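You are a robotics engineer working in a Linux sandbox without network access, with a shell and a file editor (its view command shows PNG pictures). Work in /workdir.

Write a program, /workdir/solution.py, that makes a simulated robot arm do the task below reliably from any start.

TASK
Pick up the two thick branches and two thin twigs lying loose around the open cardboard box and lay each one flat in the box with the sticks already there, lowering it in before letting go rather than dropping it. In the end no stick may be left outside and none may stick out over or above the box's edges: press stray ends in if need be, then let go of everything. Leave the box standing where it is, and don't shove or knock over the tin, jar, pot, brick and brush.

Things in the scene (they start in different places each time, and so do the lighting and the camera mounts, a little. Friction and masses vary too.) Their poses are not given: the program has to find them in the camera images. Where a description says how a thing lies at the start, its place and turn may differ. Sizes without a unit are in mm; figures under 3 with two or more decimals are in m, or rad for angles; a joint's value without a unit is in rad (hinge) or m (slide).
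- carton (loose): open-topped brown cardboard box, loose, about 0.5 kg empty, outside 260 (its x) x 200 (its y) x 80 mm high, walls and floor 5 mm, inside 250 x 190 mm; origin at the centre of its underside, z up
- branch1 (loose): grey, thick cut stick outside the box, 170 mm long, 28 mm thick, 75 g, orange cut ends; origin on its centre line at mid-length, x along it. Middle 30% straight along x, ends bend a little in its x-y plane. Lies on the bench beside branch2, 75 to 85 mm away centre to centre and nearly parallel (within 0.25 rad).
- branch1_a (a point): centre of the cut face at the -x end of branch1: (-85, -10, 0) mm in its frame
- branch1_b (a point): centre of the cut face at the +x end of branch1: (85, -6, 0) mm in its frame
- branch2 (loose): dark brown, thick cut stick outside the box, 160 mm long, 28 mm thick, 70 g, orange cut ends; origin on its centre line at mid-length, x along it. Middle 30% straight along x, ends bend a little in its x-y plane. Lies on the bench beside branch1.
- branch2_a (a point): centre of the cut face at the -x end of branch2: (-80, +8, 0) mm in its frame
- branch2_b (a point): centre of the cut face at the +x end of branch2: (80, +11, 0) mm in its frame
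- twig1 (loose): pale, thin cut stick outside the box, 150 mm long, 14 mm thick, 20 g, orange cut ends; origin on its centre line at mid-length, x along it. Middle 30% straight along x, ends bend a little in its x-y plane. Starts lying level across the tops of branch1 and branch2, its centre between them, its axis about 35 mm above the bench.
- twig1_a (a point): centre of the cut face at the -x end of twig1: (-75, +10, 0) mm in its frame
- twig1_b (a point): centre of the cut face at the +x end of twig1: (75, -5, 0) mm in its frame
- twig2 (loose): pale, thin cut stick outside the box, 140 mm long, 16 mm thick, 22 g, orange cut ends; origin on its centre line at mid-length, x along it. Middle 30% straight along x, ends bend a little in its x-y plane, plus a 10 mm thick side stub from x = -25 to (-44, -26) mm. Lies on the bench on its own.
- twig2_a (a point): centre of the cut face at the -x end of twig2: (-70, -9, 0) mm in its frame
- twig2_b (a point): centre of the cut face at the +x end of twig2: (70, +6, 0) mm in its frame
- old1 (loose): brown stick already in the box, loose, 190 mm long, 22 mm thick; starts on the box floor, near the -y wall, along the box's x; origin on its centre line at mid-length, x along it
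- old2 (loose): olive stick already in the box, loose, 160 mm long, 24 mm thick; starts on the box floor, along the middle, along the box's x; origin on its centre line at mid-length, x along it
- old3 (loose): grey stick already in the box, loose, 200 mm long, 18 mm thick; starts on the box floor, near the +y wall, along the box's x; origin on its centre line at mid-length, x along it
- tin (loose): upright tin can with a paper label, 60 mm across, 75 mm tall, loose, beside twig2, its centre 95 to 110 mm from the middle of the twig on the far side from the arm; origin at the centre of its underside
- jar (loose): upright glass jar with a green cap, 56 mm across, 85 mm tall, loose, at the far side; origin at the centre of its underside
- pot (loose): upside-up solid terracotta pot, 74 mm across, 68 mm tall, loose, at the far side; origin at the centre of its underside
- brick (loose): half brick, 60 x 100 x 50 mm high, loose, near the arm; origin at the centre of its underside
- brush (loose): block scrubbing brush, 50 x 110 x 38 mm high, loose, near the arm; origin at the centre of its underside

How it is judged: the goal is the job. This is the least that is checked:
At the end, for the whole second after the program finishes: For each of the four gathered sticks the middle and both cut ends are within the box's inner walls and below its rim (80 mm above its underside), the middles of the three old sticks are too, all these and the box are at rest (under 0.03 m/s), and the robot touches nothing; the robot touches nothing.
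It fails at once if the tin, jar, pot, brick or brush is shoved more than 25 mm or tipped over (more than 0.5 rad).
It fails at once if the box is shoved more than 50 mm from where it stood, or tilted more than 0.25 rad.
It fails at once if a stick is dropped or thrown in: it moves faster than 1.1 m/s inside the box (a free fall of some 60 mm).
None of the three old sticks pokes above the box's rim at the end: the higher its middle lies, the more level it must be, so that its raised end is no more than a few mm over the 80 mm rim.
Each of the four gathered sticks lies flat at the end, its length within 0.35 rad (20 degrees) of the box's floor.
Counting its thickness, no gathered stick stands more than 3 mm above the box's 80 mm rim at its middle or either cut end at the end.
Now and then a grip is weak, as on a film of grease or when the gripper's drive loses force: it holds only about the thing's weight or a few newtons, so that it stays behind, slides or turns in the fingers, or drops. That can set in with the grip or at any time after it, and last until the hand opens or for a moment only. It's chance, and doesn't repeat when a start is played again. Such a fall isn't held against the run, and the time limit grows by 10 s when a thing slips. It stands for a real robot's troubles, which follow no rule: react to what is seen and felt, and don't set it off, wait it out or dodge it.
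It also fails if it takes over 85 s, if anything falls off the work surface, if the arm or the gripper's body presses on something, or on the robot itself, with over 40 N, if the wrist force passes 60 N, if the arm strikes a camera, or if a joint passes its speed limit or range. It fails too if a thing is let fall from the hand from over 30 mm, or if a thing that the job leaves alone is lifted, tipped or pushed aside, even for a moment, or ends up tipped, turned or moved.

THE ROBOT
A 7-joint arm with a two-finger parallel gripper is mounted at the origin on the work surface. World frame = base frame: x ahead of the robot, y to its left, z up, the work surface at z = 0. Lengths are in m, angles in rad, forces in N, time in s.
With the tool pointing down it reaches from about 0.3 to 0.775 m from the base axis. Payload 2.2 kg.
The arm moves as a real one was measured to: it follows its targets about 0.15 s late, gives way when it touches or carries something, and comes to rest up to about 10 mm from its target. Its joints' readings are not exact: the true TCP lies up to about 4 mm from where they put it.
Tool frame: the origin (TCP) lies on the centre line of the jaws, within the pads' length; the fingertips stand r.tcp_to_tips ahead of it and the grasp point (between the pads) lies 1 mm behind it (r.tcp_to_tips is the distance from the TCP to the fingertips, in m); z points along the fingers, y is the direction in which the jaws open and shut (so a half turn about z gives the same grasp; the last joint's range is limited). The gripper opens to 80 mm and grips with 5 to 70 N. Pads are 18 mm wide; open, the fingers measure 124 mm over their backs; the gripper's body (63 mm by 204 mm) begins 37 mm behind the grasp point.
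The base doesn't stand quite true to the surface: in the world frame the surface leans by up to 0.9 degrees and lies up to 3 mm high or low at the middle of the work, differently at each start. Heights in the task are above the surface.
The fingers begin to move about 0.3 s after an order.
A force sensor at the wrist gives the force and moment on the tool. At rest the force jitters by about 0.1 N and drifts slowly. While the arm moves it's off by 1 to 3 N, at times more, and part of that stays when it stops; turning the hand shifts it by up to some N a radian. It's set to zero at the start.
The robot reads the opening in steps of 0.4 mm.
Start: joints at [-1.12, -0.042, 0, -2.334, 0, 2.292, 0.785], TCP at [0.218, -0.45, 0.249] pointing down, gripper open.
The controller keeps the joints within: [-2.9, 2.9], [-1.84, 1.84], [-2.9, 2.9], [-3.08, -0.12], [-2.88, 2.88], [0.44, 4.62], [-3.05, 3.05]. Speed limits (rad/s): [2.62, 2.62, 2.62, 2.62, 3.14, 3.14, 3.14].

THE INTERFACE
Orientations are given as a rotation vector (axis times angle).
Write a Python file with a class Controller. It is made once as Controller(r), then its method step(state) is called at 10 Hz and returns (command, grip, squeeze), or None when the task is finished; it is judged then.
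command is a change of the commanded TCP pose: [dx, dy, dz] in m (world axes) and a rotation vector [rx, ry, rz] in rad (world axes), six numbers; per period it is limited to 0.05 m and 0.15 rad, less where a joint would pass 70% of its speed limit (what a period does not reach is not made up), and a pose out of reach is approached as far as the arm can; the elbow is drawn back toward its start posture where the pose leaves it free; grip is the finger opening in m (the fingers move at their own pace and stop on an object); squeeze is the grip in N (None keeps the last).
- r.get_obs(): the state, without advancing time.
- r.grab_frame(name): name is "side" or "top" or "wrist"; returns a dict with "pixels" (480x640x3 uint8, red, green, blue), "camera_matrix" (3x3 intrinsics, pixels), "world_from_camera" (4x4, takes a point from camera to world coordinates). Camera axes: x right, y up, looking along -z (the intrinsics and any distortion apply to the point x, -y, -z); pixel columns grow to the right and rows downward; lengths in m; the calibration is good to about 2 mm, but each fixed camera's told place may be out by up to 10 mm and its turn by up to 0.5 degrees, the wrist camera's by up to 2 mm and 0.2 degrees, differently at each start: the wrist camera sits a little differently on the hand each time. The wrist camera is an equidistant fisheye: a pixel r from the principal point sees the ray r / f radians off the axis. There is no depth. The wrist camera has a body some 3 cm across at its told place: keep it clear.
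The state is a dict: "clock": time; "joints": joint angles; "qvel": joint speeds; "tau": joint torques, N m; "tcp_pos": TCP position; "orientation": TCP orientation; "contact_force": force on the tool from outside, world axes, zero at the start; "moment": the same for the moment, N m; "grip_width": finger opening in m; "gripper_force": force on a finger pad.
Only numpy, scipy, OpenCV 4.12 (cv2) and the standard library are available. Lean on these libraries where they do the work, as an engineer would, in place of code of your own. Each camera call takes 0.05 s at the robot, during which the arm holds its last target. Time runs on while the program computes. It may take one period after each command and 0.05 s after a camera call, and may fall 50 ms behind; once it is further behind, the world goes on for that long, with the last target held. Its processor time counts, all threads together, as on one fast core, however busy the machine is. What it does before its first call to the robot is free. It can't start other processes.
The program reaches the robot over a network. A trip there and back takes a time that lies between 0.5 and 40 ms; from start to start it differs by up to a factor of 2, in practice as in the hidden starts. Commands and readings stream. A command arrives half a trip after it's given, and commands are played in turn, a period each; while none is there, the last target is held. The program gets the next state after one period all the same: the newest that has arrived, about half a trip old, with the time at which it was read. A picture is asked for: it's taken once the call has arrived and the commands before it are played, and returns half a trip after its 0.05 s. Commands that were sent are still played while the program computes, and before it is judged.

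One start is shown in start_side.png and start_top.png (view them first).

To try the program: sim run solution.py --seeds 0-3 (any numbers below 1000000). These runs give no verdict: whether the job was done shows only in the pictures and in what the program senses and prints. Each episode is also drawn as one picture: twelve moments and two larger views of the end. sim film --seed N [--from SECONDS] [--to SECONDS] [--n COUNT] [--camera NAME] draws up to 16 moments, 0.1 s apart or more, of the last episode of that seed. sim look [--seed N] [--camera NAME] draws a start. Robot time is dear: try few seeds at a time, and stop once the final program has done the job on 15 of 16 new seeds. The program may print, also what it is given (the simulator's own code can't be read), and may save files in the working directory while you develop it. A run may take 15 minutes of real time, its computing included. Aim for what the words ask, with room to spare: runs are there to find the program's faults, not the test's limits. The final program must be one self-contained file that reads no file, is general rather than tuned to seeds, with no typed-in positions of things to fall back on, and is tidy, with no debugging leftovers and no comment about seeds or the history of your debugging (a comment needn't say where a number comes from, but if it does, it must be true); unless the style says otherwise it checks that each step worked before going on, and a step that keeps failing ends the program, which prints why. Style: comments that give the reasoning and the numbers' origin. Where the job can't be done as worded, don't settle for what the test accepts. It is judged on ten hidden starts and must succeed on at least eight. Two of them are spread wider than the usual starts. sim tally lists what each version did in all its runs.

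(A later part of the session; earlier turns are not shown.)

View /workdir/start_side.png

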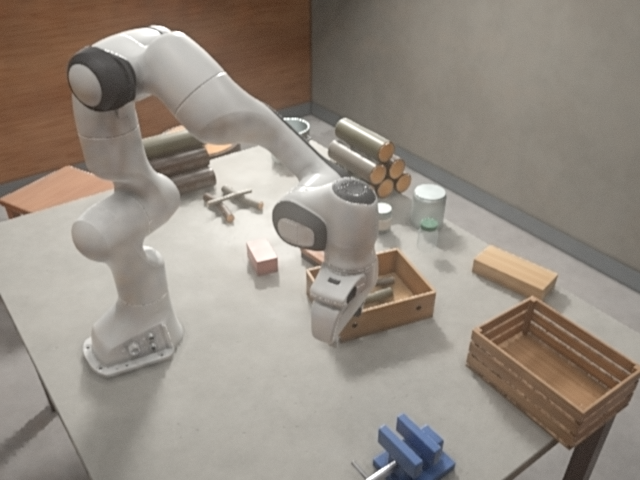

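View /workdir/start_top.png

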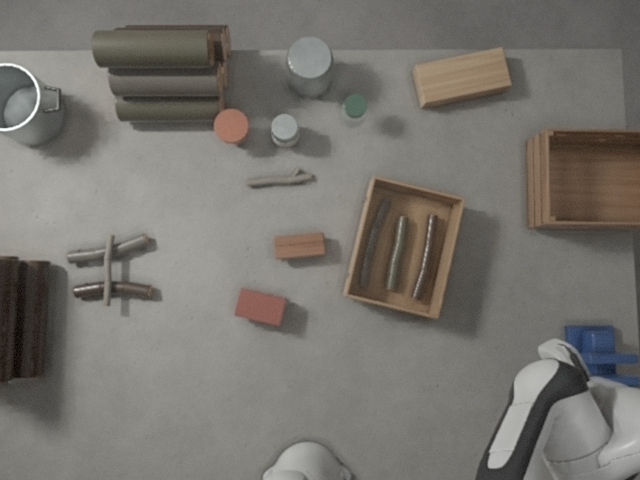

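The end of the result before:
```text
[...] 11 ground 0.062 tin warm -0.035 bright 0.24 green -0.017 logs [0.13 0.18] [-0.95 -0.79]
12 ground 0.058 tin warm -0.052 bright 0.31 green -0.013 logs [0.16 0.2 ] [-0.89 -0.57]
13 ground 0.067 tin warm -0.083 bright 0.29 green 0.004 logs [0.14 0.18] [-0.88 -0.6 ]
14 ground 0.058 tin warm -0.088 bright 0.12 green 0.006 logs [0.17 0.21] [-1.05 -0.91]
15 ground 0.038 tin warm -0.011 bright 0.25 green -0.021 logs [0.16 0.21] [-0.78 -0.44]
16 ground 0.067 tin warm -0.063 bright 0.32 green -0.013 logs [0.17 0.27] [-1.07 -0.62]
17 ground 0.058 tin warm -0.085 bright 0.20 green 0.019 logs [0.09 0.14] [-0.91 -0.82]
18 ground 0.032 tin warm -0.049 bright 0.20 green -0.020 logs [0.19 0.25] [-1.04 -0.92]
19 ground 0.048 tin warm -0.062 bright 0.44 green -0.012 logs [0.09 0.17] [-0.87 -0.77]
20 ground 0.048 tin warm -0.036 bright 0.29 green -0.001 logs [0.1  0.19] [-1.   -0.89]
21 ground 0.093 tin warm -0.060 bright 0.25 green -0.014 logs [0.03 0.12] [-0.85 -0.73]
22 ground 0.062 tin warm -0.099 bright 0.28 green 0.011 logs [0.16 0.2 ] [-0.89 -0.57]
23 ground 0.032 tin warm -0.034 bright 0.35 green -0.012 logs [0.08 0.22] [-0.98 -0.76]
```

```bash
cd /workdir; python3 - <<'E'
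s=open('solution.py').read()
a=s.index("        # Each thing's top face"); b=s.index("    def register(self")
s=s[:a]+'''        # Each thing is found by its top face's colour, as a log ratio over the bench's; the
        # divisors are some two thirds of what the faces measure.
        self.things = {}
        self.taken = rect_distance(BENCH, xy, yaw, BOX_HALF) < 0.012
        green = view.green - np.median(view.green)
        bright = view.layers[..., 1] - np.median(view.layers[..., 1])
        self.find_thing("jar", green / 0.12, (0, 0), 0.028, 0.085)
        self.find_thing("brick", -green / 0.14, (0.050, 0.030), 0, 0.050)
        self.find_thing("pot", -green / 0.08, (0, 0), 0.037, 0.068)
        self.find_thing("brush", view.warm / 0.30, (0.055, 0.025), 0, 0.038)

        # Whatever else is coloured or dark and broader than a stick is clutter.
        odd = np.float32((abs(view.warm) > 0.09) | (bright < -0.75))
        odd = np.uint8(view.plan(odd, BENCH, 0.04) > 0.5) & ~self.taken
        odd = cv2.morphologyEx(odd, cv2.MORPH_CLOSE, disc(0.016))
        clutter = cv2.morphologyEx(odd, cv2.MORPH_OPEN, disc(0.064))
        self.clutter_distance = CELL * cv2.distanceTransform(1 - clutter, cv2.DIST_L2, 5)
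        dark = cv2.blur(view.plan(bright, BENCH, 0.04), (21, 21)) < -0.6
        self.bare = (~self.taken & ~dark & (self.clutter_distance > 0.03)
                     & (np.linalg.norm(BENCH, axis=-1) < REACH[1]))
        self.sites = self.stick_sites(view)
        if not self.sites:
            raise GiveUp("the top camera shows no sticks")

        # The tin's lid is only a little brighter and bluer than the bench, like other metal
        # about, so it is looked for near the sticks only.
        self.lid = (bright / 0.4 - view.warm / 0.12) * (view.warm > -0.2)
        self.find_tin(cKDTree([xy for xy, _ in self.sites]).query(BENCH)[0] < 0.14)

    def find_thing(self, name, image, half, rounding, height, where=True):
        face = np.clip(self.view.plan(image, BENCH, height), 0, 1) * ~self.taken
        turns = [0] if rounding else np.radians(np.arange(-90, 90, 6))
        xy, yaw, contrast = find_shape(face, half, rounding, turns, 0.014, where)
        if contrast < 0.2:
            raise GiveUp(f"the top camera doesn't show the {name}")
        self.things[name] = (xy, yaw, np.array(half), rounding, height)
        if name != "tin":
            self.taken |= rect_distance(BENCH, xy, yaw, np.array(half)) < rounding + 0.012

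    def find_tin(self, where):
        self.find_thing("tin", self.lid, (0, 0), 0.030, 0.075, where)

'''+s[b:]
s=s.replace('''.mean(1).argmax(), :2]))
''','''.mean(1).argmax(), :2]))
        if stick.kind is TWIG2:     # the tin stands 95 to 110 mm from its middle
            away = np.linalg.norm(BENCH - stick.pos[:2] + self.offsets[-1][1], axis=-1)
            self.find_tin(abs(away - 0.1025) < 0.025)
''')
s=s.replace("def find_shape(image, half, rounding, yaws, band):","def find_shape(image, half, rounding, yaws, band, where=True):").replace("outer / outer.sum())\n        if score","outer / outer.sum()) * where\n        if score")
s=s.replace("        allowed = self.bare & (np.linalg.norm(BENCH, axis=-1) < REACH[1])\n","").replace("find_bars(image, BENCH, thick, allowed, 6, False)","find_bars(image, BENCH, thick, self.bare, 6, False)")
s=s.replace("        turns = np.radians(np.arange(-90, 90, 6))\n        cardboard","        turns = np.radians(np.arange(-90, 90, 6))\n        cardboard")
s=s.replace("self.sites = self.scene.stick_sites(top)","self.sites = self.scene.sites")
open('solution.py','w').write(s)
E
cat > dev/rec.py <<'E'


# ======== development recorder ========
import pickle, time, traceback
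np.set_printoptions(precision=3, suppress=True, linewidth=200)
REC = dict(frames=[], calls=[], log=[], said=[])
_View = View
class View(_View):
    def __init__(s, frame, hand=None):
        _View.__init__(s, frame, hand); s.n = len(REC['frames']); REC['frames'].append((frame, hand, CLOCK[0]))
CLOCK = [0]
def _ser(o):
    if isinstance(o, _View): return ('view', o.n)
    if isinstance(o, Stick): return ('stick', o.kind.name, o.pos, o.R, o.score)
    if isinstance(o, Kind): return ('kind', o.name)
    if isinstance(o, Box): return ('box', o.pos, o.yaw)
    if isinstance(o, Grasp): return ('grasp', o.pose, o.opening, _ser(o.held))
    if isinstance(o, Scene): return ('scene', list(o.offsets))
    if isinstance(o, (list, tuple)): return [_ser(x) for x in o]
    return o
def _short(o):
    if isinstance(o, Stick): return '%s %s sl%.2f hd%.2f up%.2f sc%.2f' % (o.kind.name, o.pos, o.slope(), heading(o.direction()), o.R[2,2], o.score)
    if isinstance(o, Grasp): return 'pose %s open %.3f held %s' % (o.pose, o.opening, _short(o.held))
    if isinstance(o, (list, tuple)): return ' ; '.join(_short(x) for x in o)
    return str(o)
def _wrapf(name):
    f = globals()[name]
    def g(*a):
        t = time.process_time(); o = f(*a)
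        REC['calls'].append((name, _ser(a), _ser(o), CLOCK[0]))
        REC['said'].append('%5.1f %s[%.2fs] %s' % (CLOCK[0], name, time.process_time() - t, _short(o)))
        return o
    globals()[name] = g
for _n in ('find_sticks', 'refit_stick', 'fit_box', 'plan_grasp', 'plan_place', 'fit_held'):
    if _n in globals(): _wrapf(_n)
_C = Controller
class Controller(_C):
    def say(s, t): REC['said'].append('%5.1f *** %s' % (CLOCK[0], t)); _C.say(s, t)
    def step(s, st):
        CLOCK[0] = st['clock']
        try: o = s.inner(st)
        except Exception: traceback.print_exc(); print(traceback.format_exc()); o = None
        REC['log'].append((st, s.arm.pose, s.arm.trim.copy(), s.arm.opening))
        if o is None or st['clock'] > 83 and len(REC['log']) % 20 == 0:
            if o is None: View(s.r.grab_frame('side'))
            k = int(abs(REC['frames'][0][0]['world_from_camera'][0, 3]) * 1e7) % 100000
            pickle.dump(REC, open('/workdir/data/run_%05d.pkl' % k, 'wb')); open('/workdir/data/run_%05d.txt' % k, 'w').write('\n'.join(REC['said']) + '\n')
            if o is None: print('rec %05d' % k)
        return o
    def inner(s, st): return _C.step(s, st)
E
python3 - <<'E'
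s=open('/workdir/solution.py').read()
s=s.replace('''    def measure_held(self, view, held):
        pos, R = self.arm.measured()
        fit = fit_stick(view, held.out_of_frame(pos, R), GRIPPED, pos, R, (24, 10, 5, 3))
        return fit.into_frame(pos, R)

''','').replace("self.measure_held(view, held)","fit_held(view, held, *arm.measured())")
s=s.replace('''def bark_doubt(''','''def fit_held(view, held, pos, R):
    fit = fit_stick(view, held.out_of_frame(pos, R), GRIPPED, pos, R, (24, 10, 5, 3))
    return fit.into_frame(pos, R)


def bark_doubt(''',1)
open('/workdir/solution.py','w').write(s)
E
python3 dev/t2.py >/dev/null
cat > dev/t4.py <<'E'
import pickle,glob,cv2,numpy as np,time,sys
sys.path.insert(0,'.')
from solution import *
np.set_printoptions(precision=3,suppress=True,linewidth=200)
col={TWIG1:(0,255,255),TWIG2:(255,0,255),BRANCH1:(255,100,0),BRANCH2:(0,0,255)}
ims=[]
for f in sorted(glob.glob('data/p1_*')):
    d=pickle.load(open(f,'rb'))
    for k,(tag,fr,st) in enumerate(d['shots']):
        v=View(fr,(st['tcp_pos'],Rotation.from_rotvec(st['orientation']).as_matrix(),st['grip_width']))
        im=fr['pixels'][...,::-1].copy(); im[np.isnan(v.layers[...,0])]//=2
        t=time.process_time()
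        if tag=='box':
            b,s=fit_box(v,Scene(View(d['top'])).box); print(f,k,b,s,v.ground)
            for p in v.project(carry_points(np.c_[combinations([-1,1],np.linspace(-1,1,20))*BOX_HALF,[.08]*40],b.pos,rot_z(b.yaw))): cv2.circle(im,tuple(np.int32(np.round(p))),1,(0,255,0),-1)
        else:
            for s in find_sticks(v,st['tcp_pos'][:2],KINDS,[],False):
                print(f,k,s.kind.name,s.pos,'%.2f %.2f'%(s.slope(),s.score),'warm %.2f'%np.median(v.read(v.warm,s.spine())),'g %.2f'%v.ground,'t %.2f'%(time.process_time()-t))
                for p in v.project(silhouette(s.kind,s.pos,s.R,v.eye,24)[0]): cv2.circle(im,tuple(np.int32(np.round(p))),1,col[s.kind],-1)
        if k%2==0: ims.append(im)
cv2.imwrite('pics/c.png',np.vstack([np.hstack(ims[i:i+3]) for i in range(0,len(ims),3)]))
E
python3 dev/t4.py; python3 -c "
import cv2,numpy as np
a,b=cv2.imread('pics/m0.png'),cv2.imread('pics/m1.png')
cv2.imwrite('pics/d.png',cv2.resize(np.vstack([a,b]),None,fx=.7,fy=.7,interpolation=cv2.INTER_AREA))"
```

View /workdir/pics/c.png

View /workdir/pics/d.png

```text
data/p1_508.pkl 0 twig2 [0.494 0.094 0.015] 0.00 0.99 warm 0.08 g 0.07 t 0.52
data/p1_508.pkl 1 twig2 [0.494 0.095 0.013] 0.00 0.97 warm 0.09 g 0.07 t 0.52
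data/p1_508.pkl 2 twig1 [0.429 0.357 0.038] 0.01 1.00 warm 0.09 g 0.07 t 0.53
data/p1_508.pkl 2 branch1 [0.4   0.329 0.016] 0.00 0.88 warm 0.06 g 0.07 t 0.53
data/p1_508.pkl 2 branch2 [0.467 0.372 0.013] 0.03 0.93 warm 0.22 g 0.07 t 0.53
data/p1_508.pkl 3 twig1 [0.428 0.359 0.032] 0.01 1.00 warm 0.08 g 0.07 t 0.52
data/p1_508.pkl 3 branch1 [0.413 0.305 0.012] 0.01 0.62 warm 0.05 g 0.07 t 0.52
data/p1_508.pkl 3 branch2 [0.465 0.374 0.009] 0.04 0.92 warm 0.23 g 0.07 t 0.52
data/p1_508.pkl 4 Box(pos=array([ 0.514, -0.349,  0.009]), yaw=np.float64(0.15798004700680218)) 0.8656716417910447 0.067499995
data/p1_508.pkl 5 Box(pos=array([ 0.508, -0.326,  0.005]), yaw=np.float64(0.1590703263633373)) 0.6888888888888889 0.4875
data/p1_536.pkl 0 twig2 [ 0.669 -0.101  0.011] 0.02 1.00 warm 0.10 g 0.06 t 0.50
data/p1_536.pkl 0 branch2 [ 0.55  -0.203  0.019] 0.02 0.69 warm 0.37 g 0.06 t 0.50
data/p1_536.pkl 1 twig2 [ 0.669 -0.1    0.008] 0.01 0.99 warm 0.10 g 0.06 t 0.53
data/p1_536.pkl 2 twig1 [0.452 0.341 0.034] 0.02 1.00 warm 0.10 g 0.06 t 0.56
data/p1_536.pkl 2 branch1 [0.415 0.344 0.01 ] 0.06 0.92 warm 0.08 g 0.06 t 0.56
data/p1_536.pkl 2 branch2 [0.496 0.348 0.009] 0.04 0.92 warm 0.24 g 0.06 t 0.56
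data/p1_536.pkl 3 twig1 [0.453 0.339 0.029] 0.02 1.00 warm 0.09 g 0.06 t 0.56
data/p1_536.pkl 3 twig2 [ 0.466  0.323 -0.012] 0.00 0.63 warm 0.10 g 0.06 t 0.56
data/p1_536.pkl 3 branch1 [0.411 0.309 0.003] 0.02 0.78 warm 0.09 g 0.06 t 0.56
data/p1_536.pkl 3 branch2 [0.496 0.348 0.008] 0.05 0.90 warm 0.25 g 0.06 t 0.56
data/p1_536.pkl 4 Box(pos=array([ 0.547, -0.293,  0.002]), yaw=np.float64(-0.2798568345603134)) 1.0 0.0625
data/p1_536.pkl 5 Box(pos=array([ 0.547, -0.293,  0.002]), yaw=np.float64(-0.2820778706520243)) 1.0 0.0625
data/p1_540.pkl 0 twig2 [0.567 0.059 0.012] 0.03 1.00 warm 0.08 g 0.09 t 0.53
data/p1_540.pkl 1 twig2 [0.566 0.057 0.007] 0.01 1.00 warm 0.08 g 0.09 t 0.45
data/p1_540.pkl 2 twig1 [ 0.523 -0.264  0.035] 0.00 1.00 warm 0.09 g 0.09 t 0.51
data/p1_540.pkl 2 branch1 [ 0.53  -0.299  0.015] 0.00 0.90 warm 0.06 g 0.09 t 0.51
data/p1_540.pkl 2 branch2 [ 0.54  -0.217  0.012] 0.04 0.90 warm 0.16 g 0.09 t 0.51
data/p1_540.pkl 3 twig1 [ 0.521 -0.264  0.033] 0.00 1.00 warm 0.08 g 0.09 t 0.52
data/p1_540.pkl 3 branch1 [ 0.53  -0.299  0.015] 0.00 0.94 warm 0.06 g 0.09 t 0.52
data/p1_540.pkl 3 branch2 [ 0.54  -0.217  0.012] 0.04 0.93 warm 0.15 g 0.09 t 0.52
data/p1_540.pkl 4 Box(pos=array([0.55 , 0.353, 0.002]), yaw=np.float64(0.21803410406216361)) 1.0 0.0875
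data/p1_540.pkl 5 Box(pos=array([0.55 , 0.353, 0.001]), yaw=np.float64(0.21906635838864025)) 1.0 0.0875
```

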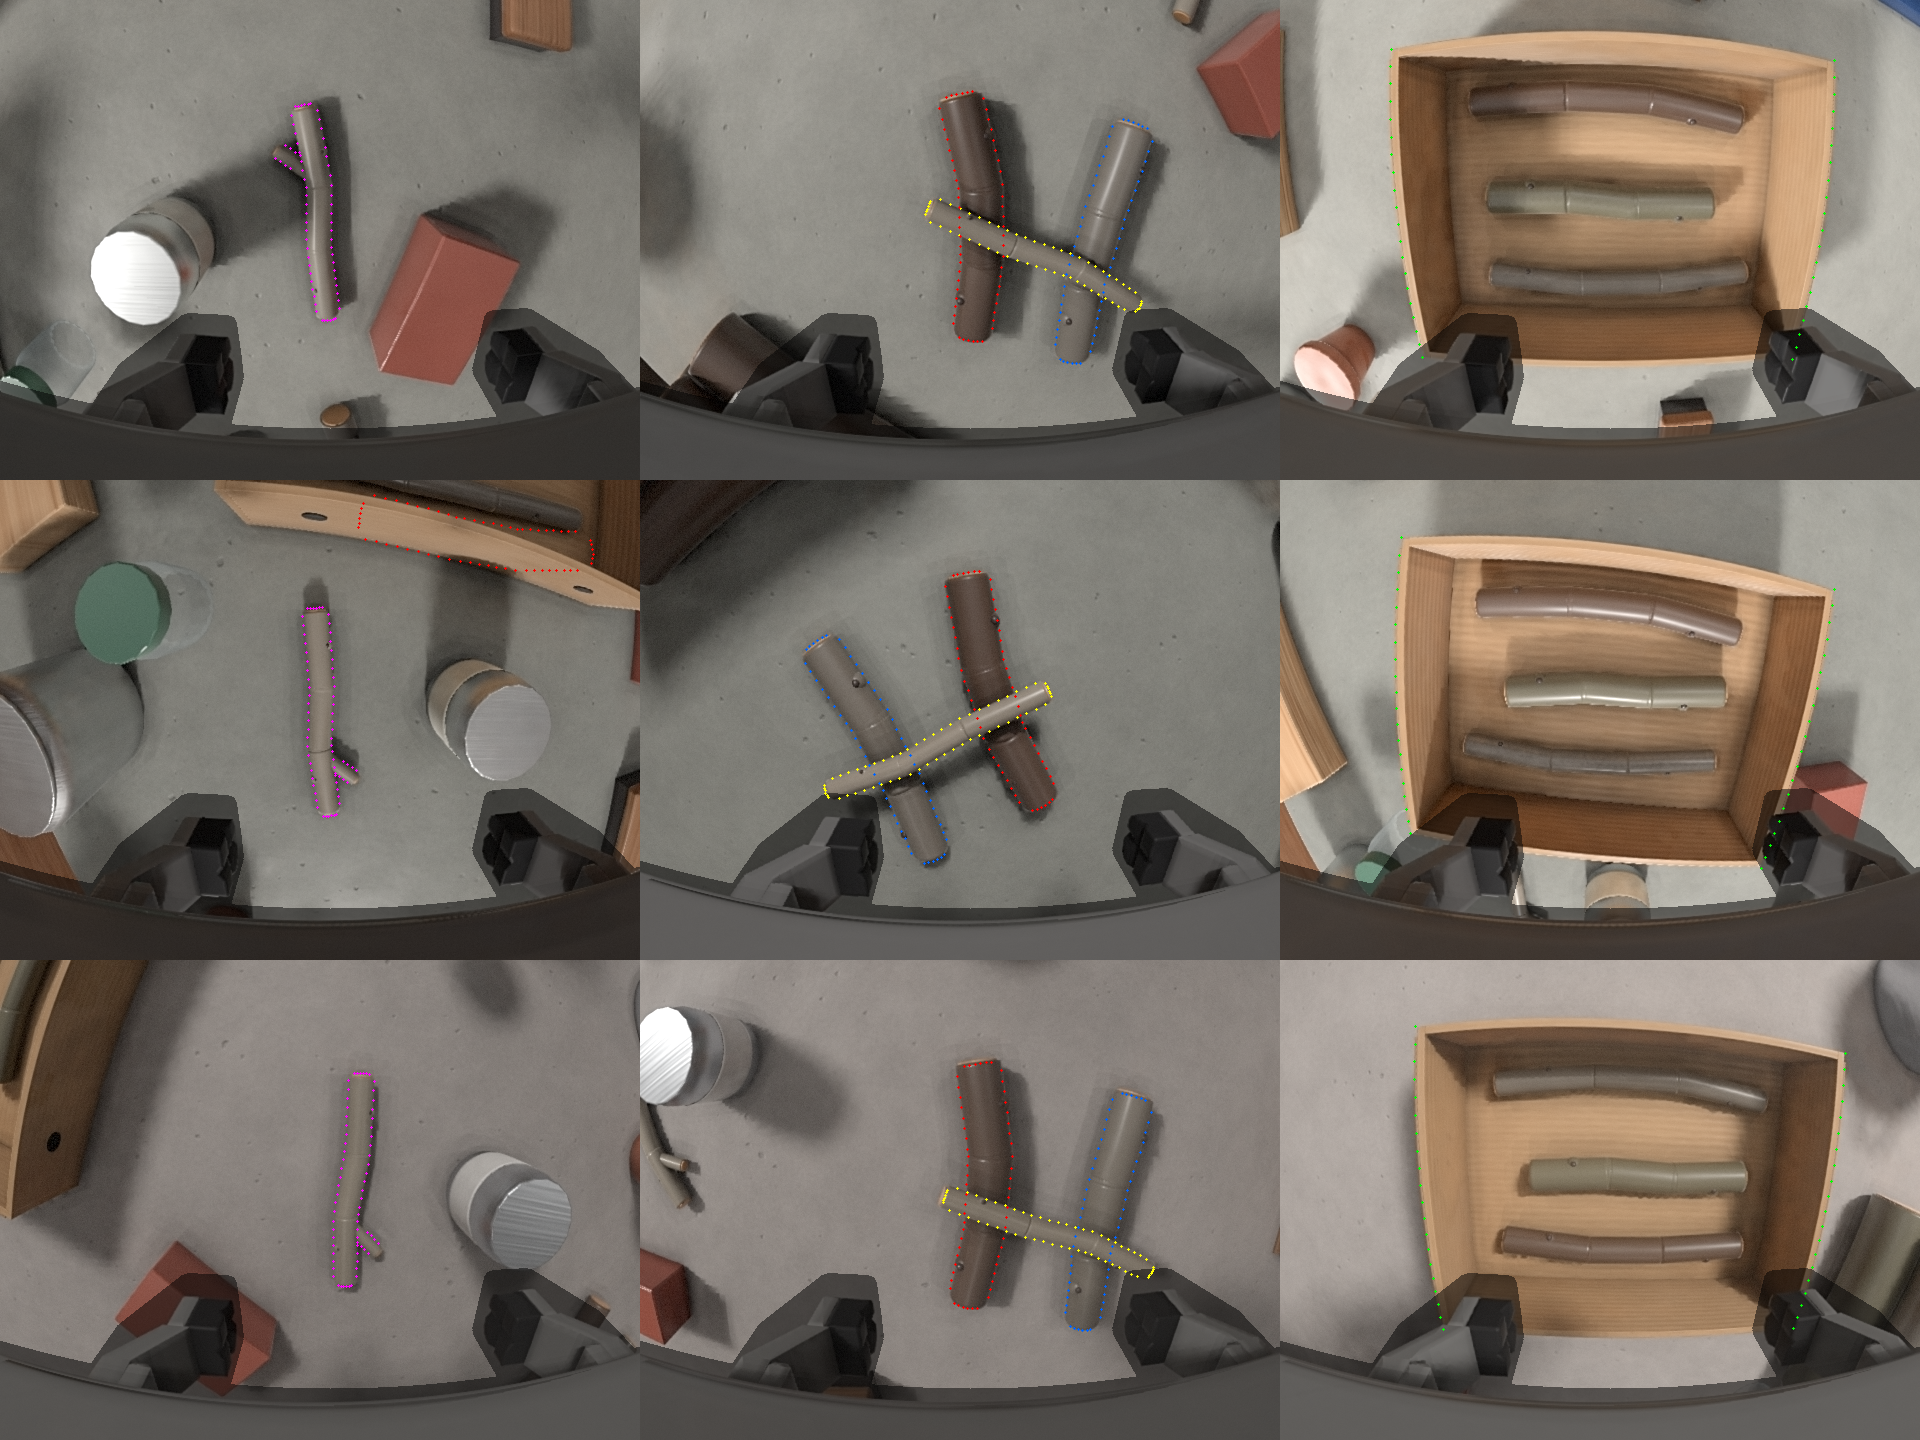

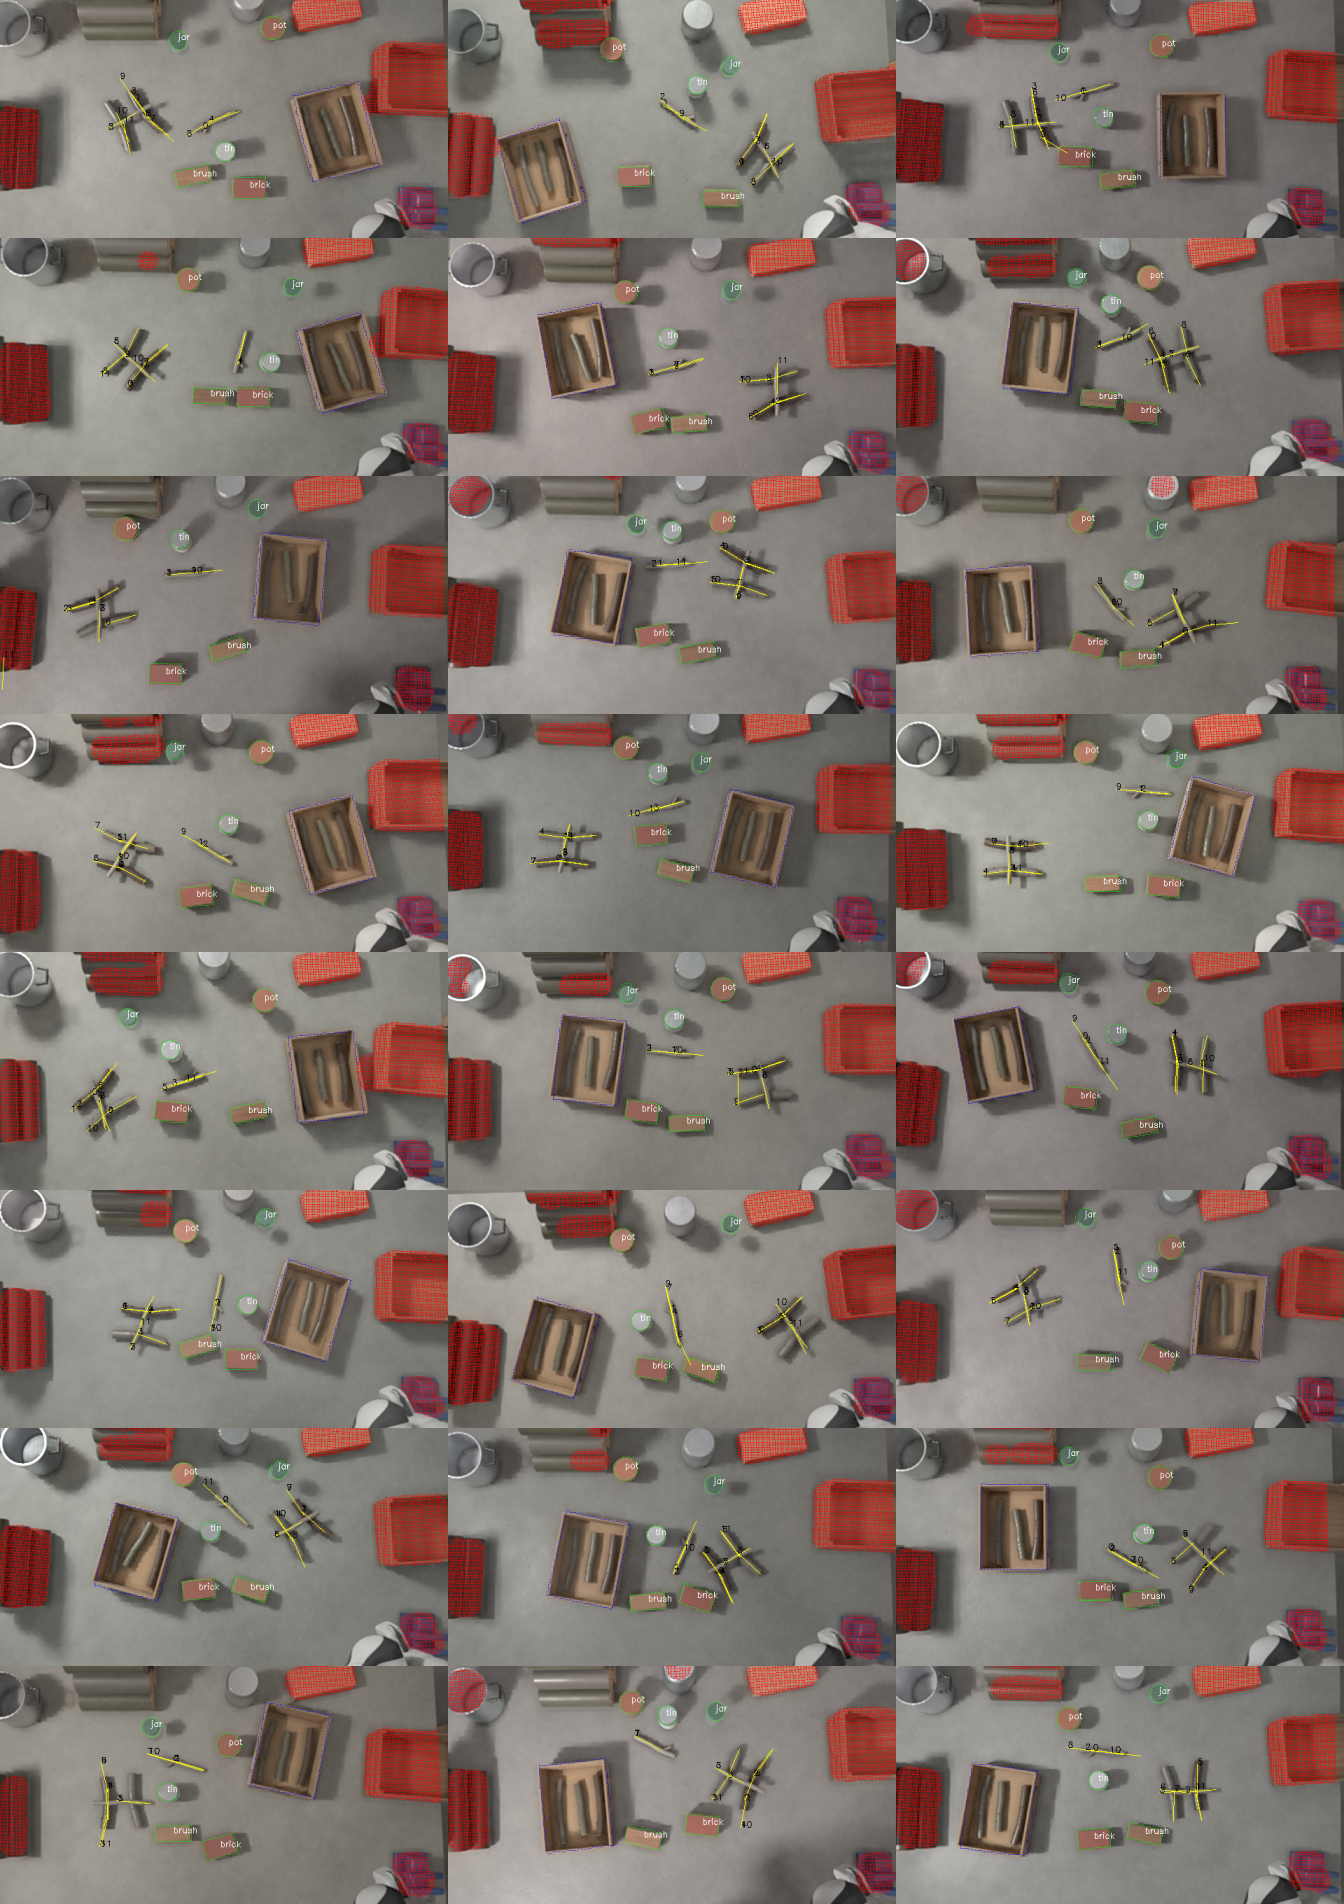

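```bash
cd /workdir; python3 - <<'E'
s=open('solution.py').read()
def rep(a,b):
    global s
    assert a in s,a
    s=s.replace(a,b)
rep("def fit_edges(view, outline, sigma, reaches, strength):","def fit_edges(view, image, outline, sigma, reaches, strength, in_view):")
rep("change. Returns the change, and the share of the visible outline that lies on an edge.","change. Returns the change, and the share of the visible outline (counted as at least\n    `in_view` of the whole) that lies on an edge.")
rep("sample(view.layers, uv[:, None]","sample(image, uv[:, None]")
rep("max(seen.sum(), 0.3 * len(seen))","max(seen.sum(), in_view * len(seen))")
rep("reaches=(9, 5, 3)):","reaches=(9, 5, 3), in_view=0.8):")
rep('''    def strength(step):         # brightness counts less than tint, as shadows have edges too
        return np.hypot(step[..., 0] / 0.015, 2 * np.tanh(step[..., 1] / 0.2))

    change, score = fit_edges(view, outline, np.array(sigma), reaches, strength)''','''    def strength(step):
        # Tint falls from bark to bench and rises from bark to cardboard; steps against the
        # prevailing sense (the orange cap's inner border) count less. So does brightness,
        # as shadows have edges too.
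        tint = step[..., 0] * np.sign(np.median(np.nansum(step[..., 0], 1)))
        return np.hypot(np.maximum(tint, -0.3 * tint) / 0.015, 2 * np.tanh(step[..., 1] / 0.2))

    change, score = fit_edges(view, view.layers, outline, np.array(sigma), reaches, strength, in_view)''')
rep('''    change, score = fit_edges(view, outline, np.array([0.02, 0.02, 0.01, 0.1]), (50, 20, 8, 4),
                              lambda step: -step[..., 0] / 0.06)''','''    # Redness measures about 0.06 on the bench and 0.3 to 0.6 on cardboard. Closing the
    # picture fills in the sticks, which leaves the rim as the only edge.
    cardboard = cv2.morphologyEx(np.clip((view.redness - 0.12) / 0.2, 0, 1), cv2.MORPH_CLOSE,
                                 np.ones((55, 55), np.uint8)) + 0 * view.tint_seen
    change, score = fit_edges(view, cardboard, outline, np.array([0.02, 0.02, 0.01, 0.1]),
                              (45, 20, 8, 4), lambda step: -step / 0.25, 0.6)''')
rep("+ 0 * view.tint_seen","\n    cardboard[view.hidden] = np.nan")
s=s.replace("np.uint8)) \n","np.uint8))\n")
rep('''            self.layers[self.hand_mask(*hand)] = np.nan''','''            self.hidden = self.hand_mask(*hand)
            self.layers[self.hidden] = np.nan''')
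rep("(24, 10, 5, 3))","(24, 10, 5, 3), 0.4)")
rep("GOOD_FIT = 0.6","GOOD_FIT = 0.7")
rep('''    allowed = np.isfinite(view.plan(view.layers[..., 0].copy(), grid, 0.025))
''','''    allowed = view.plan(np.float32(~view.hidden), grid, 0.025) > 0.5
''')
rep('''        self.bare = (~self.taken & ~dark & (self.clutter_distance > 0.03)''','''        shown = cv2.erode(view.plan(np.ones_like(bright), BENCH, 0), disc(0.1)) > 0.5
        self.bare = (shown & ~self.taken & ~dark & (self.clutter_distance > 0.03)''')
open('solution.py','w').write(s)
E
python3 dev/t4.py; python3 dev/mk.py; sim run dev/run.py --seeds 0-1; cat data/run_*.txt
```

```text
data/p1_508.pkl 0 twig2 [0.494 0.094 0.015] 0.00 0.99 warm 0.08 g 0.07 t 0.54
data/p1_508.pkl 1 twig2 [0.494 0.095 0.012] 0.00 0.97 warm 0.09 g 0.07 t 0.52
data/p1_508.pkl 2 twig1 [0.429 0.357 0.038] 0.01 1.00 warm 0.09 g 0.07 t 0.52
data/p1_508.pkl 2 branch1 [0.4   0.329 0.016] 0.00 0.88 warm 0.06 g 0.07 t 0.52
data/p1_508.pkl 2 branch2 [0.467 0.372 0.013] 0.03 0.93 warm 0.22 g 0.07 t 0.52
data/p1_508.pkl 3 twig1 [0.429 0.359 0.032] 0.01 0.96 warm 0.08 g 0.07 t 0.54
data/p1_508.pkl 3 branch2 [0.467 0.372 0.012] 0.04 0.88 warm 0.23 g 0.07 t 0.54
data/p1_508.pkl 4 Box(pos=array([ 0.514, -0.349,  0.01 ]), yaw=np.float64(0.15645700825032316)) 0.8059701492537313 0.067499995
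data/p1_508.pkl 5 Box(pos=array([ 0.511, -0.357,  0.004]), yaw=np.float64(0.031503746978846434)) 0.0 0.4875
data/p1_536.pkl 0 twig2 [ 0.669 -0.101  0.011] 0.02 1.00 warm 0.10 g 0.06 t 0.52
data/p1_536.pkl 1 twig2 [ 0.669 -0.1    0.008] 0.01 0.99 warm 0.10 g 0.06 t 0.53
data/p1_536.pkl 2 twig1 [0.452 0.341 0.034] 0.02 1.00 warm 0.10 g 0.06 t 0.54
data/p1_536.pkl 2 branch1 [0.415 0.344 0.01 ] 0.06 0.93 warm 0.08 g 0.06 t 0.54
data/p1_536.pkl 2 branch2 [0.496 0.348 0.009] 0.04 0.92 warm 0.24 g 0.06 t 0.54
data/p1_536.pkl 3 twig1 [0.453 0.339 0.028] 0.02 0.90 warm 0.09 g 0.06 t 0.52
data/p1_536.pkl 3 branch1 [0.411 0.308 0.005] 0.02 0.73 warm 0.09 g 0.06 t 0.52
data/p1_536.pkl 3 branch2 [0.496 0.348 0.008] 0.05 0.90 warm 0.25 g 0.06 t 0.52
data/p1_536.pkl 4 Box(pos=array([ 0.547, -0.294,  0.004]), yaw=np.float64(-0.28347342796165226)) 0.696969696969697 0.0625
data/p1_536.pkl 5 Box(pos=array([ 0.55 , -0.293,  0.005]), yaw=np.float64(-0.2810544535957411)) 0.2857142857142857 0.0625
data/p1_540.pkl 0 twig2 [0.567 0.059 0.012] 0.03 1.00 warm 0.08 g 0.09 t 0.49
data/p1_540.pkl 1 twig2 [0.567 0.058 0.011] 0.01 1.00 warm 0.08 g 0.09 t 0.41
data/p1_540.pkl 2 twig1 [ 0.524 -0.261  0.037] 0.01 1.00 warm 0.09 g 0.09 t 0.51
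data/p1_540.pkl 2 branch1 [ 0.533 -0.297  0.018] 0.01 0.92 warm 0.06 g 0.09 t 0.51
data/p1_540.pkl 2 branch2 [ 0.542 -0.217  0.015] 0.05 0.93 warm 0.16 g 0.09 t 0.51
data/p1_540.pkl 3 twig1 [ 0.52  -0.262  0.029] 0.01 0.81 warm 0.09 g 0.09 t 0.54
data/p1_540.pkl 3 branch1 [ 0.533 -0.298  0.017] 0.02 0.94 warm 0.06 g 0.09 t 0.54
data/p1_540.pkl 3 branch2 [ 0.542 -0.217  0.015] 0.04 0.92 warm 0.16 g 0.09 t 0.54
data/p1_540.pkl 4 Box(pos=array([0.549, 0.353, 0.003]), yaw=np.float64(0.2131812358475155)) 0.84375 0.0875
data/p1_540.pkl 5 Box(pos=array([ 0.539,  0.354, -0.012]), yaw=np.float64(0.21655593971177114)) 0.5416666666666666 0.0875
seed 0: ran (63.7 s, 2.62 s of it while the program computed)
  peaks (forces smoothed over 0.04 s; joint_speed as a share of its limit): {'wrist_N': 9.25, 'joint_speed': 0.47}
  printed:
     52.1 s  branch1: it isn't where it was
    Giving up at 62.2 s: can't find branch1
    rec 63240
seed 1: ran (41.68 s, 1.78 s of it while the program computed)
  peaks (forces smoothed over 0.04 s; joint_speed as a share of its limit): {'wrist_N': 11.95, 'joint_speed': 0.39}
  printed:
     20.9 s  twig1: it isn't where it was
    Giving up at 40.3 s: can't find twig1
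    rec 86077
seed 0 drawn, picture: /workdir/pics/film_52_0.png
seed 1 drawn, picture: /workdir/pics/film_52_1.png
2 run
  3.6 find_sticks[0.56s] twig2 [ 0.523 -0.005  0.016] sl0.01 hd-1.13 up1.00 sc0.97
  3.6 plan_grasp[0.04s] pose [ 0.533 -0.031  0.015 -0.742 -0.     0.   ] open 0.045 held twig2 [-0.028 -0.003 -0.   ] sl0.01 hd0.02 up-1.00 sc0.00
  5.9 refit_stick[0.04s] twig2 [ 0.522 -0.005  0.013] sl0.01 hd-1.13 up1.00 sc1.00
  5.9 plan_grasp[0.05s] pose [ 0.532 -0.032  0.013 -0.744 -0.     0.   ] open 0.045 held twig2 [-0.028 -0.003 -0.   ] sl0.01 hd0.02 up-1.00 sc0.00
 12.1 fit_box[0.01s] Box(pos=array([ 0.486, -0.374,  0.005]), yaw=np.float64(0.25820922564919735)) ; 0.7352941176470589
 12.1 fit_held[0.05s] twig2 [-0.031 -0.003 -0.   ] sl0.02 hd0.04 up-1.00 sc0.44
 12.1 plan_place[0.02s] [ 0.512 -0.399  0.042 -1.275 -0.019  0.12 ]
 18.2 fit_box[0.01s] Box(pos=array([ 0.486, -0.374,  0.005]), yaw=np.float64(0.25821754880947156)) ; 0.7777777777777778
 18.2 refit_stick[0.07s] twig2 [ 0.504 -0.366  0.04 ] sl0.27 hd-1.20 up0.94 sc0.59
 20.7 find_sticks[0.42s] twig1 [0.532 0.256 0.041] sl0.02 hd-1.06 up1.00 sc1.00 ; branch1 [0.509 0.306 0.004] sl0.03 hd-2.66 up1.00 sc0.86 ; branch2 [0.549 0.221 0.022] sl0.00 hd-2.46 up1.00 sc0.88
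 20.7 plan_grasp[0.01s] pose [ 0.532  0.256  0.041 -0.961 -0.     0.   ] open 0.034 held twig1 [0. 0. 0.] sl0.02 hd0.10 up-1.00 sc0.00
 22.9 refit_stick[0.03s] twig1 [0.532 0.255 0.042] sl0.03 hd-1.06 up1.00 sc1.00
 22.9 plan_grasp[0.02s] pose [ 0.532  0.255  0.042 -0.962 -0.     0.   ] open 0.034 held twig1 [0. 0. 0.] sl0.03 hd0.10 up-1.00 sc0.00
 28.6 fit_box[0.01s] Box(pos=array([ 0.486, -0.374,  0.005]), yaw=np.float64(0.25789837250275094)) ; 0.803030303030303
 28.6 fit_held[0.04s] twig1 [-0.002  0.     0.   ] sl0.03 hd0.10 up-1.00 sc0.88
 28.6 plan_place[0.03s] [ 0.459 -0.383  0.042 -1.213  0.026 -0.18 ]
 34.2 fit_box[0.01s] Box(pos=array([ 0.486, -0.374,  0.005]), yaw=np.float64(0.25780874444675883)) ; 0.7777777777777778
 34.2 refit_stick[0.06s] twig1 [ 0.456 -0.376  0.044] sl0.20 hd-1.34 up0.44 sc0.65
 34.2 plan_grasp[0.02s] pose [0.509 0.306 0.004 0.456 0.    0.   ] open 0.048 held branch1 [ 0.  0. -0.] sl0.03 hd3.12 up-1.00 sc0.00
 37.5 refit_stick[0.06s] branch1 [0.51  0.29  0.009] sl0.03 hd-2.68 up1.00 sc0.87
 37.5 plan_grasp[0.02s] pose [0.51  0.29  0.009 0.438 0.    0.   ] open 0.048 held branch1 [0. 0. 0.] sl0.03 hd3.12 up-1.00 sc0.00
 45.0 fit_box[0.02s] Box(pos=array([ 0.486, -0.377,  0.005]), yaw=np.float64(0.2600587077997826)) ; 0.8852459016393442
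 45.0 fit_held[0.04s] branch1 [-0.005  0.    -0.003] sl0.01 hd3.13 up-1.00 sc0.79
 45.0 plan_place[0.04s] [ 0.551 -0.355  0.045  1.82   0.006 -0.18 ]
 50.8 fit_box[0.01s] Box(pos=array([ 0.486, -0.377,  0.005]), yaw=np.float64(0.2596088055264063)) ; 0.873015873015873
 50.8 refit_stick[0.07s] branch1 [ 0.552 -0.344  0.034] sl0.05 hd-1.41 up0.95 sc0.58
 50.8 plan_grasp[0.22s] pose [ 0.545 -0.389  0.037  1.859  0.    -0.2  ] open 0.078 held branch1 [ 0.042 -0.003  0.002] sl0.02 hd3.02 up-0.88 sc0.00
 52.1 refit_stick[0.07s] branch1 [ 0.563 -0.352  0.02 ] sl0.04 hd-1.43 up0.95 sc0.53
 52.1 *** branch1: it isn't where it was
 54.7 find_sticks[0.14s] 
 56.3 find_sticks[0.16s] 
 58.0 find_sticks[0.15s] 
 59.4 find_sticks[0.14s] 
 60.9 find_sticks[0.10s] 
 62.2 find_sticks[0.14s] 
  2.9 find_sticks[0.58s] twig1 [ 0.419 -0.316  0.041] sl0.03 hd0.49 up1.00 sc1.00 ; branch1 [ 0.377 -0.337  0.003] sl0.01 hd-0.81 up1.00 sc0.82 ; branch2 [ 0.443 -0.284  0.017] sl0.01 hd-0.60 up1.00 sc0.87
  2.9 plan_grasp[0.01s] pose [ 0.419 -0.316  0.041 -2.55  -0.     0.   ] open 0.034 held twig1 [0. 0. 0.] sl0.03 hd-3.04 up-1.00 sc0.00
  5.2 refit_stick[0.03s] twig1 [ 0.418 -0.319  0.039] sl0.01 hd0.49 up1.00 sc1.00
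  5.2 plan_grasp[0.02s] pose [ 0.418 -0.319  0.039 -2.554 -0.     0.   ] open 0.034 held twig1 [0. 0. 0.] sl0.01 hd-3.04 up-1.00 sc0.00
 13.5 fit_box[0.01s] Box(pos=array([0.377, 0.378, 0.005]), yaw=np.float64(0.2700341307062603)) ; 0.796875
 13.5 fit_held[0.04s] twig1 [ 0.002 -0.001  0.002] sl0.00 hd-3.03 up-1.00 sc0.92
 13.5 plan_place[0.03s] [0.359 0.371 0.043 1.947 0.004 0.12 ]
 19.6 fit_box[0.01s] Box(pos=array([0.377, 0.378, 0.005]), yaw=np.float64(0.2711461171631197)) ; 0.7142857142857143
 19.6 refit_stick[0.06s] twig1 [0.359 0.372 0.081] sl0.47 hd-1.28 up0.50 sc0.77
 19.6 plan_grasp[0.02s] pose [0.359 0.372 0.081 1.929 0.    0.   ] open 0.034 held twig1 [0. 0. 0.] sl0.47 hd-3.08 up-0.50 sc0.00
 20.9 refit_stick[0.06s] twig1 [0.358 0.372 0.075] sl0.49 hd-1.22 up0.54 sc0.57
 20.9 *** twig1: it isn't where it was
 22.8 find_sticks[0.27s] twig2 [ 0.548 -0.048  0.013] sl0.04 hd0.94 up1.00 sc1.00
 22.8 plan_grasp[0.06s] pose [ 0.567 -0.027  0.012  1.577  0.     0.   ] open 0.054 held twig2 [-0.028 -0.003 -0.001] sl0.04 hd0.02 up-1.00 sc0.00
 24.6 refit_stick[0.03s] twig2 [ 0.549 -0.048  0.009] sl0.04 hd0.93 up1.00 sc1.00
 24.6 plan_grasp[0.06s] pose [ 0.567 -0.027  0.008  1.572  0.     0.   ] open 0.054 held twig2 [-0.028 -0.003 -0.001] sl0.04 hd0.02 up-1.00 sc0.00
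 30.7 fit_box[0.01s] Box(pos=array([0.377, 0.378, 0.005]), yaw=np.float64(0.2704979463079766)) ; 0.7878787878787878
 30.7 fit_held[0.04s] twig2 [-0.025 -0.005 -0.   ] sl0.04 hd0.05 up-1.00 sc0.51
 30.7 plan_place[0.04s] [ 0.357  0.398  0.042  1.896 -0.043  0.06 ]
 36.7 fit_box[0.01s] Box(pos=array([0.377, 0.378, 0.005]), yaw=np.float64(0.27505409214851423)) ; 0.7419354838709677
 36.7 refit_stick[0.06s] twig2 [0.37  0.378 0.063] sl0.19 hd1.86 up0.40 sc0.82
 38.5 find_sticks[0.15s] 
 40.3 find_sticks[0.07s]
```

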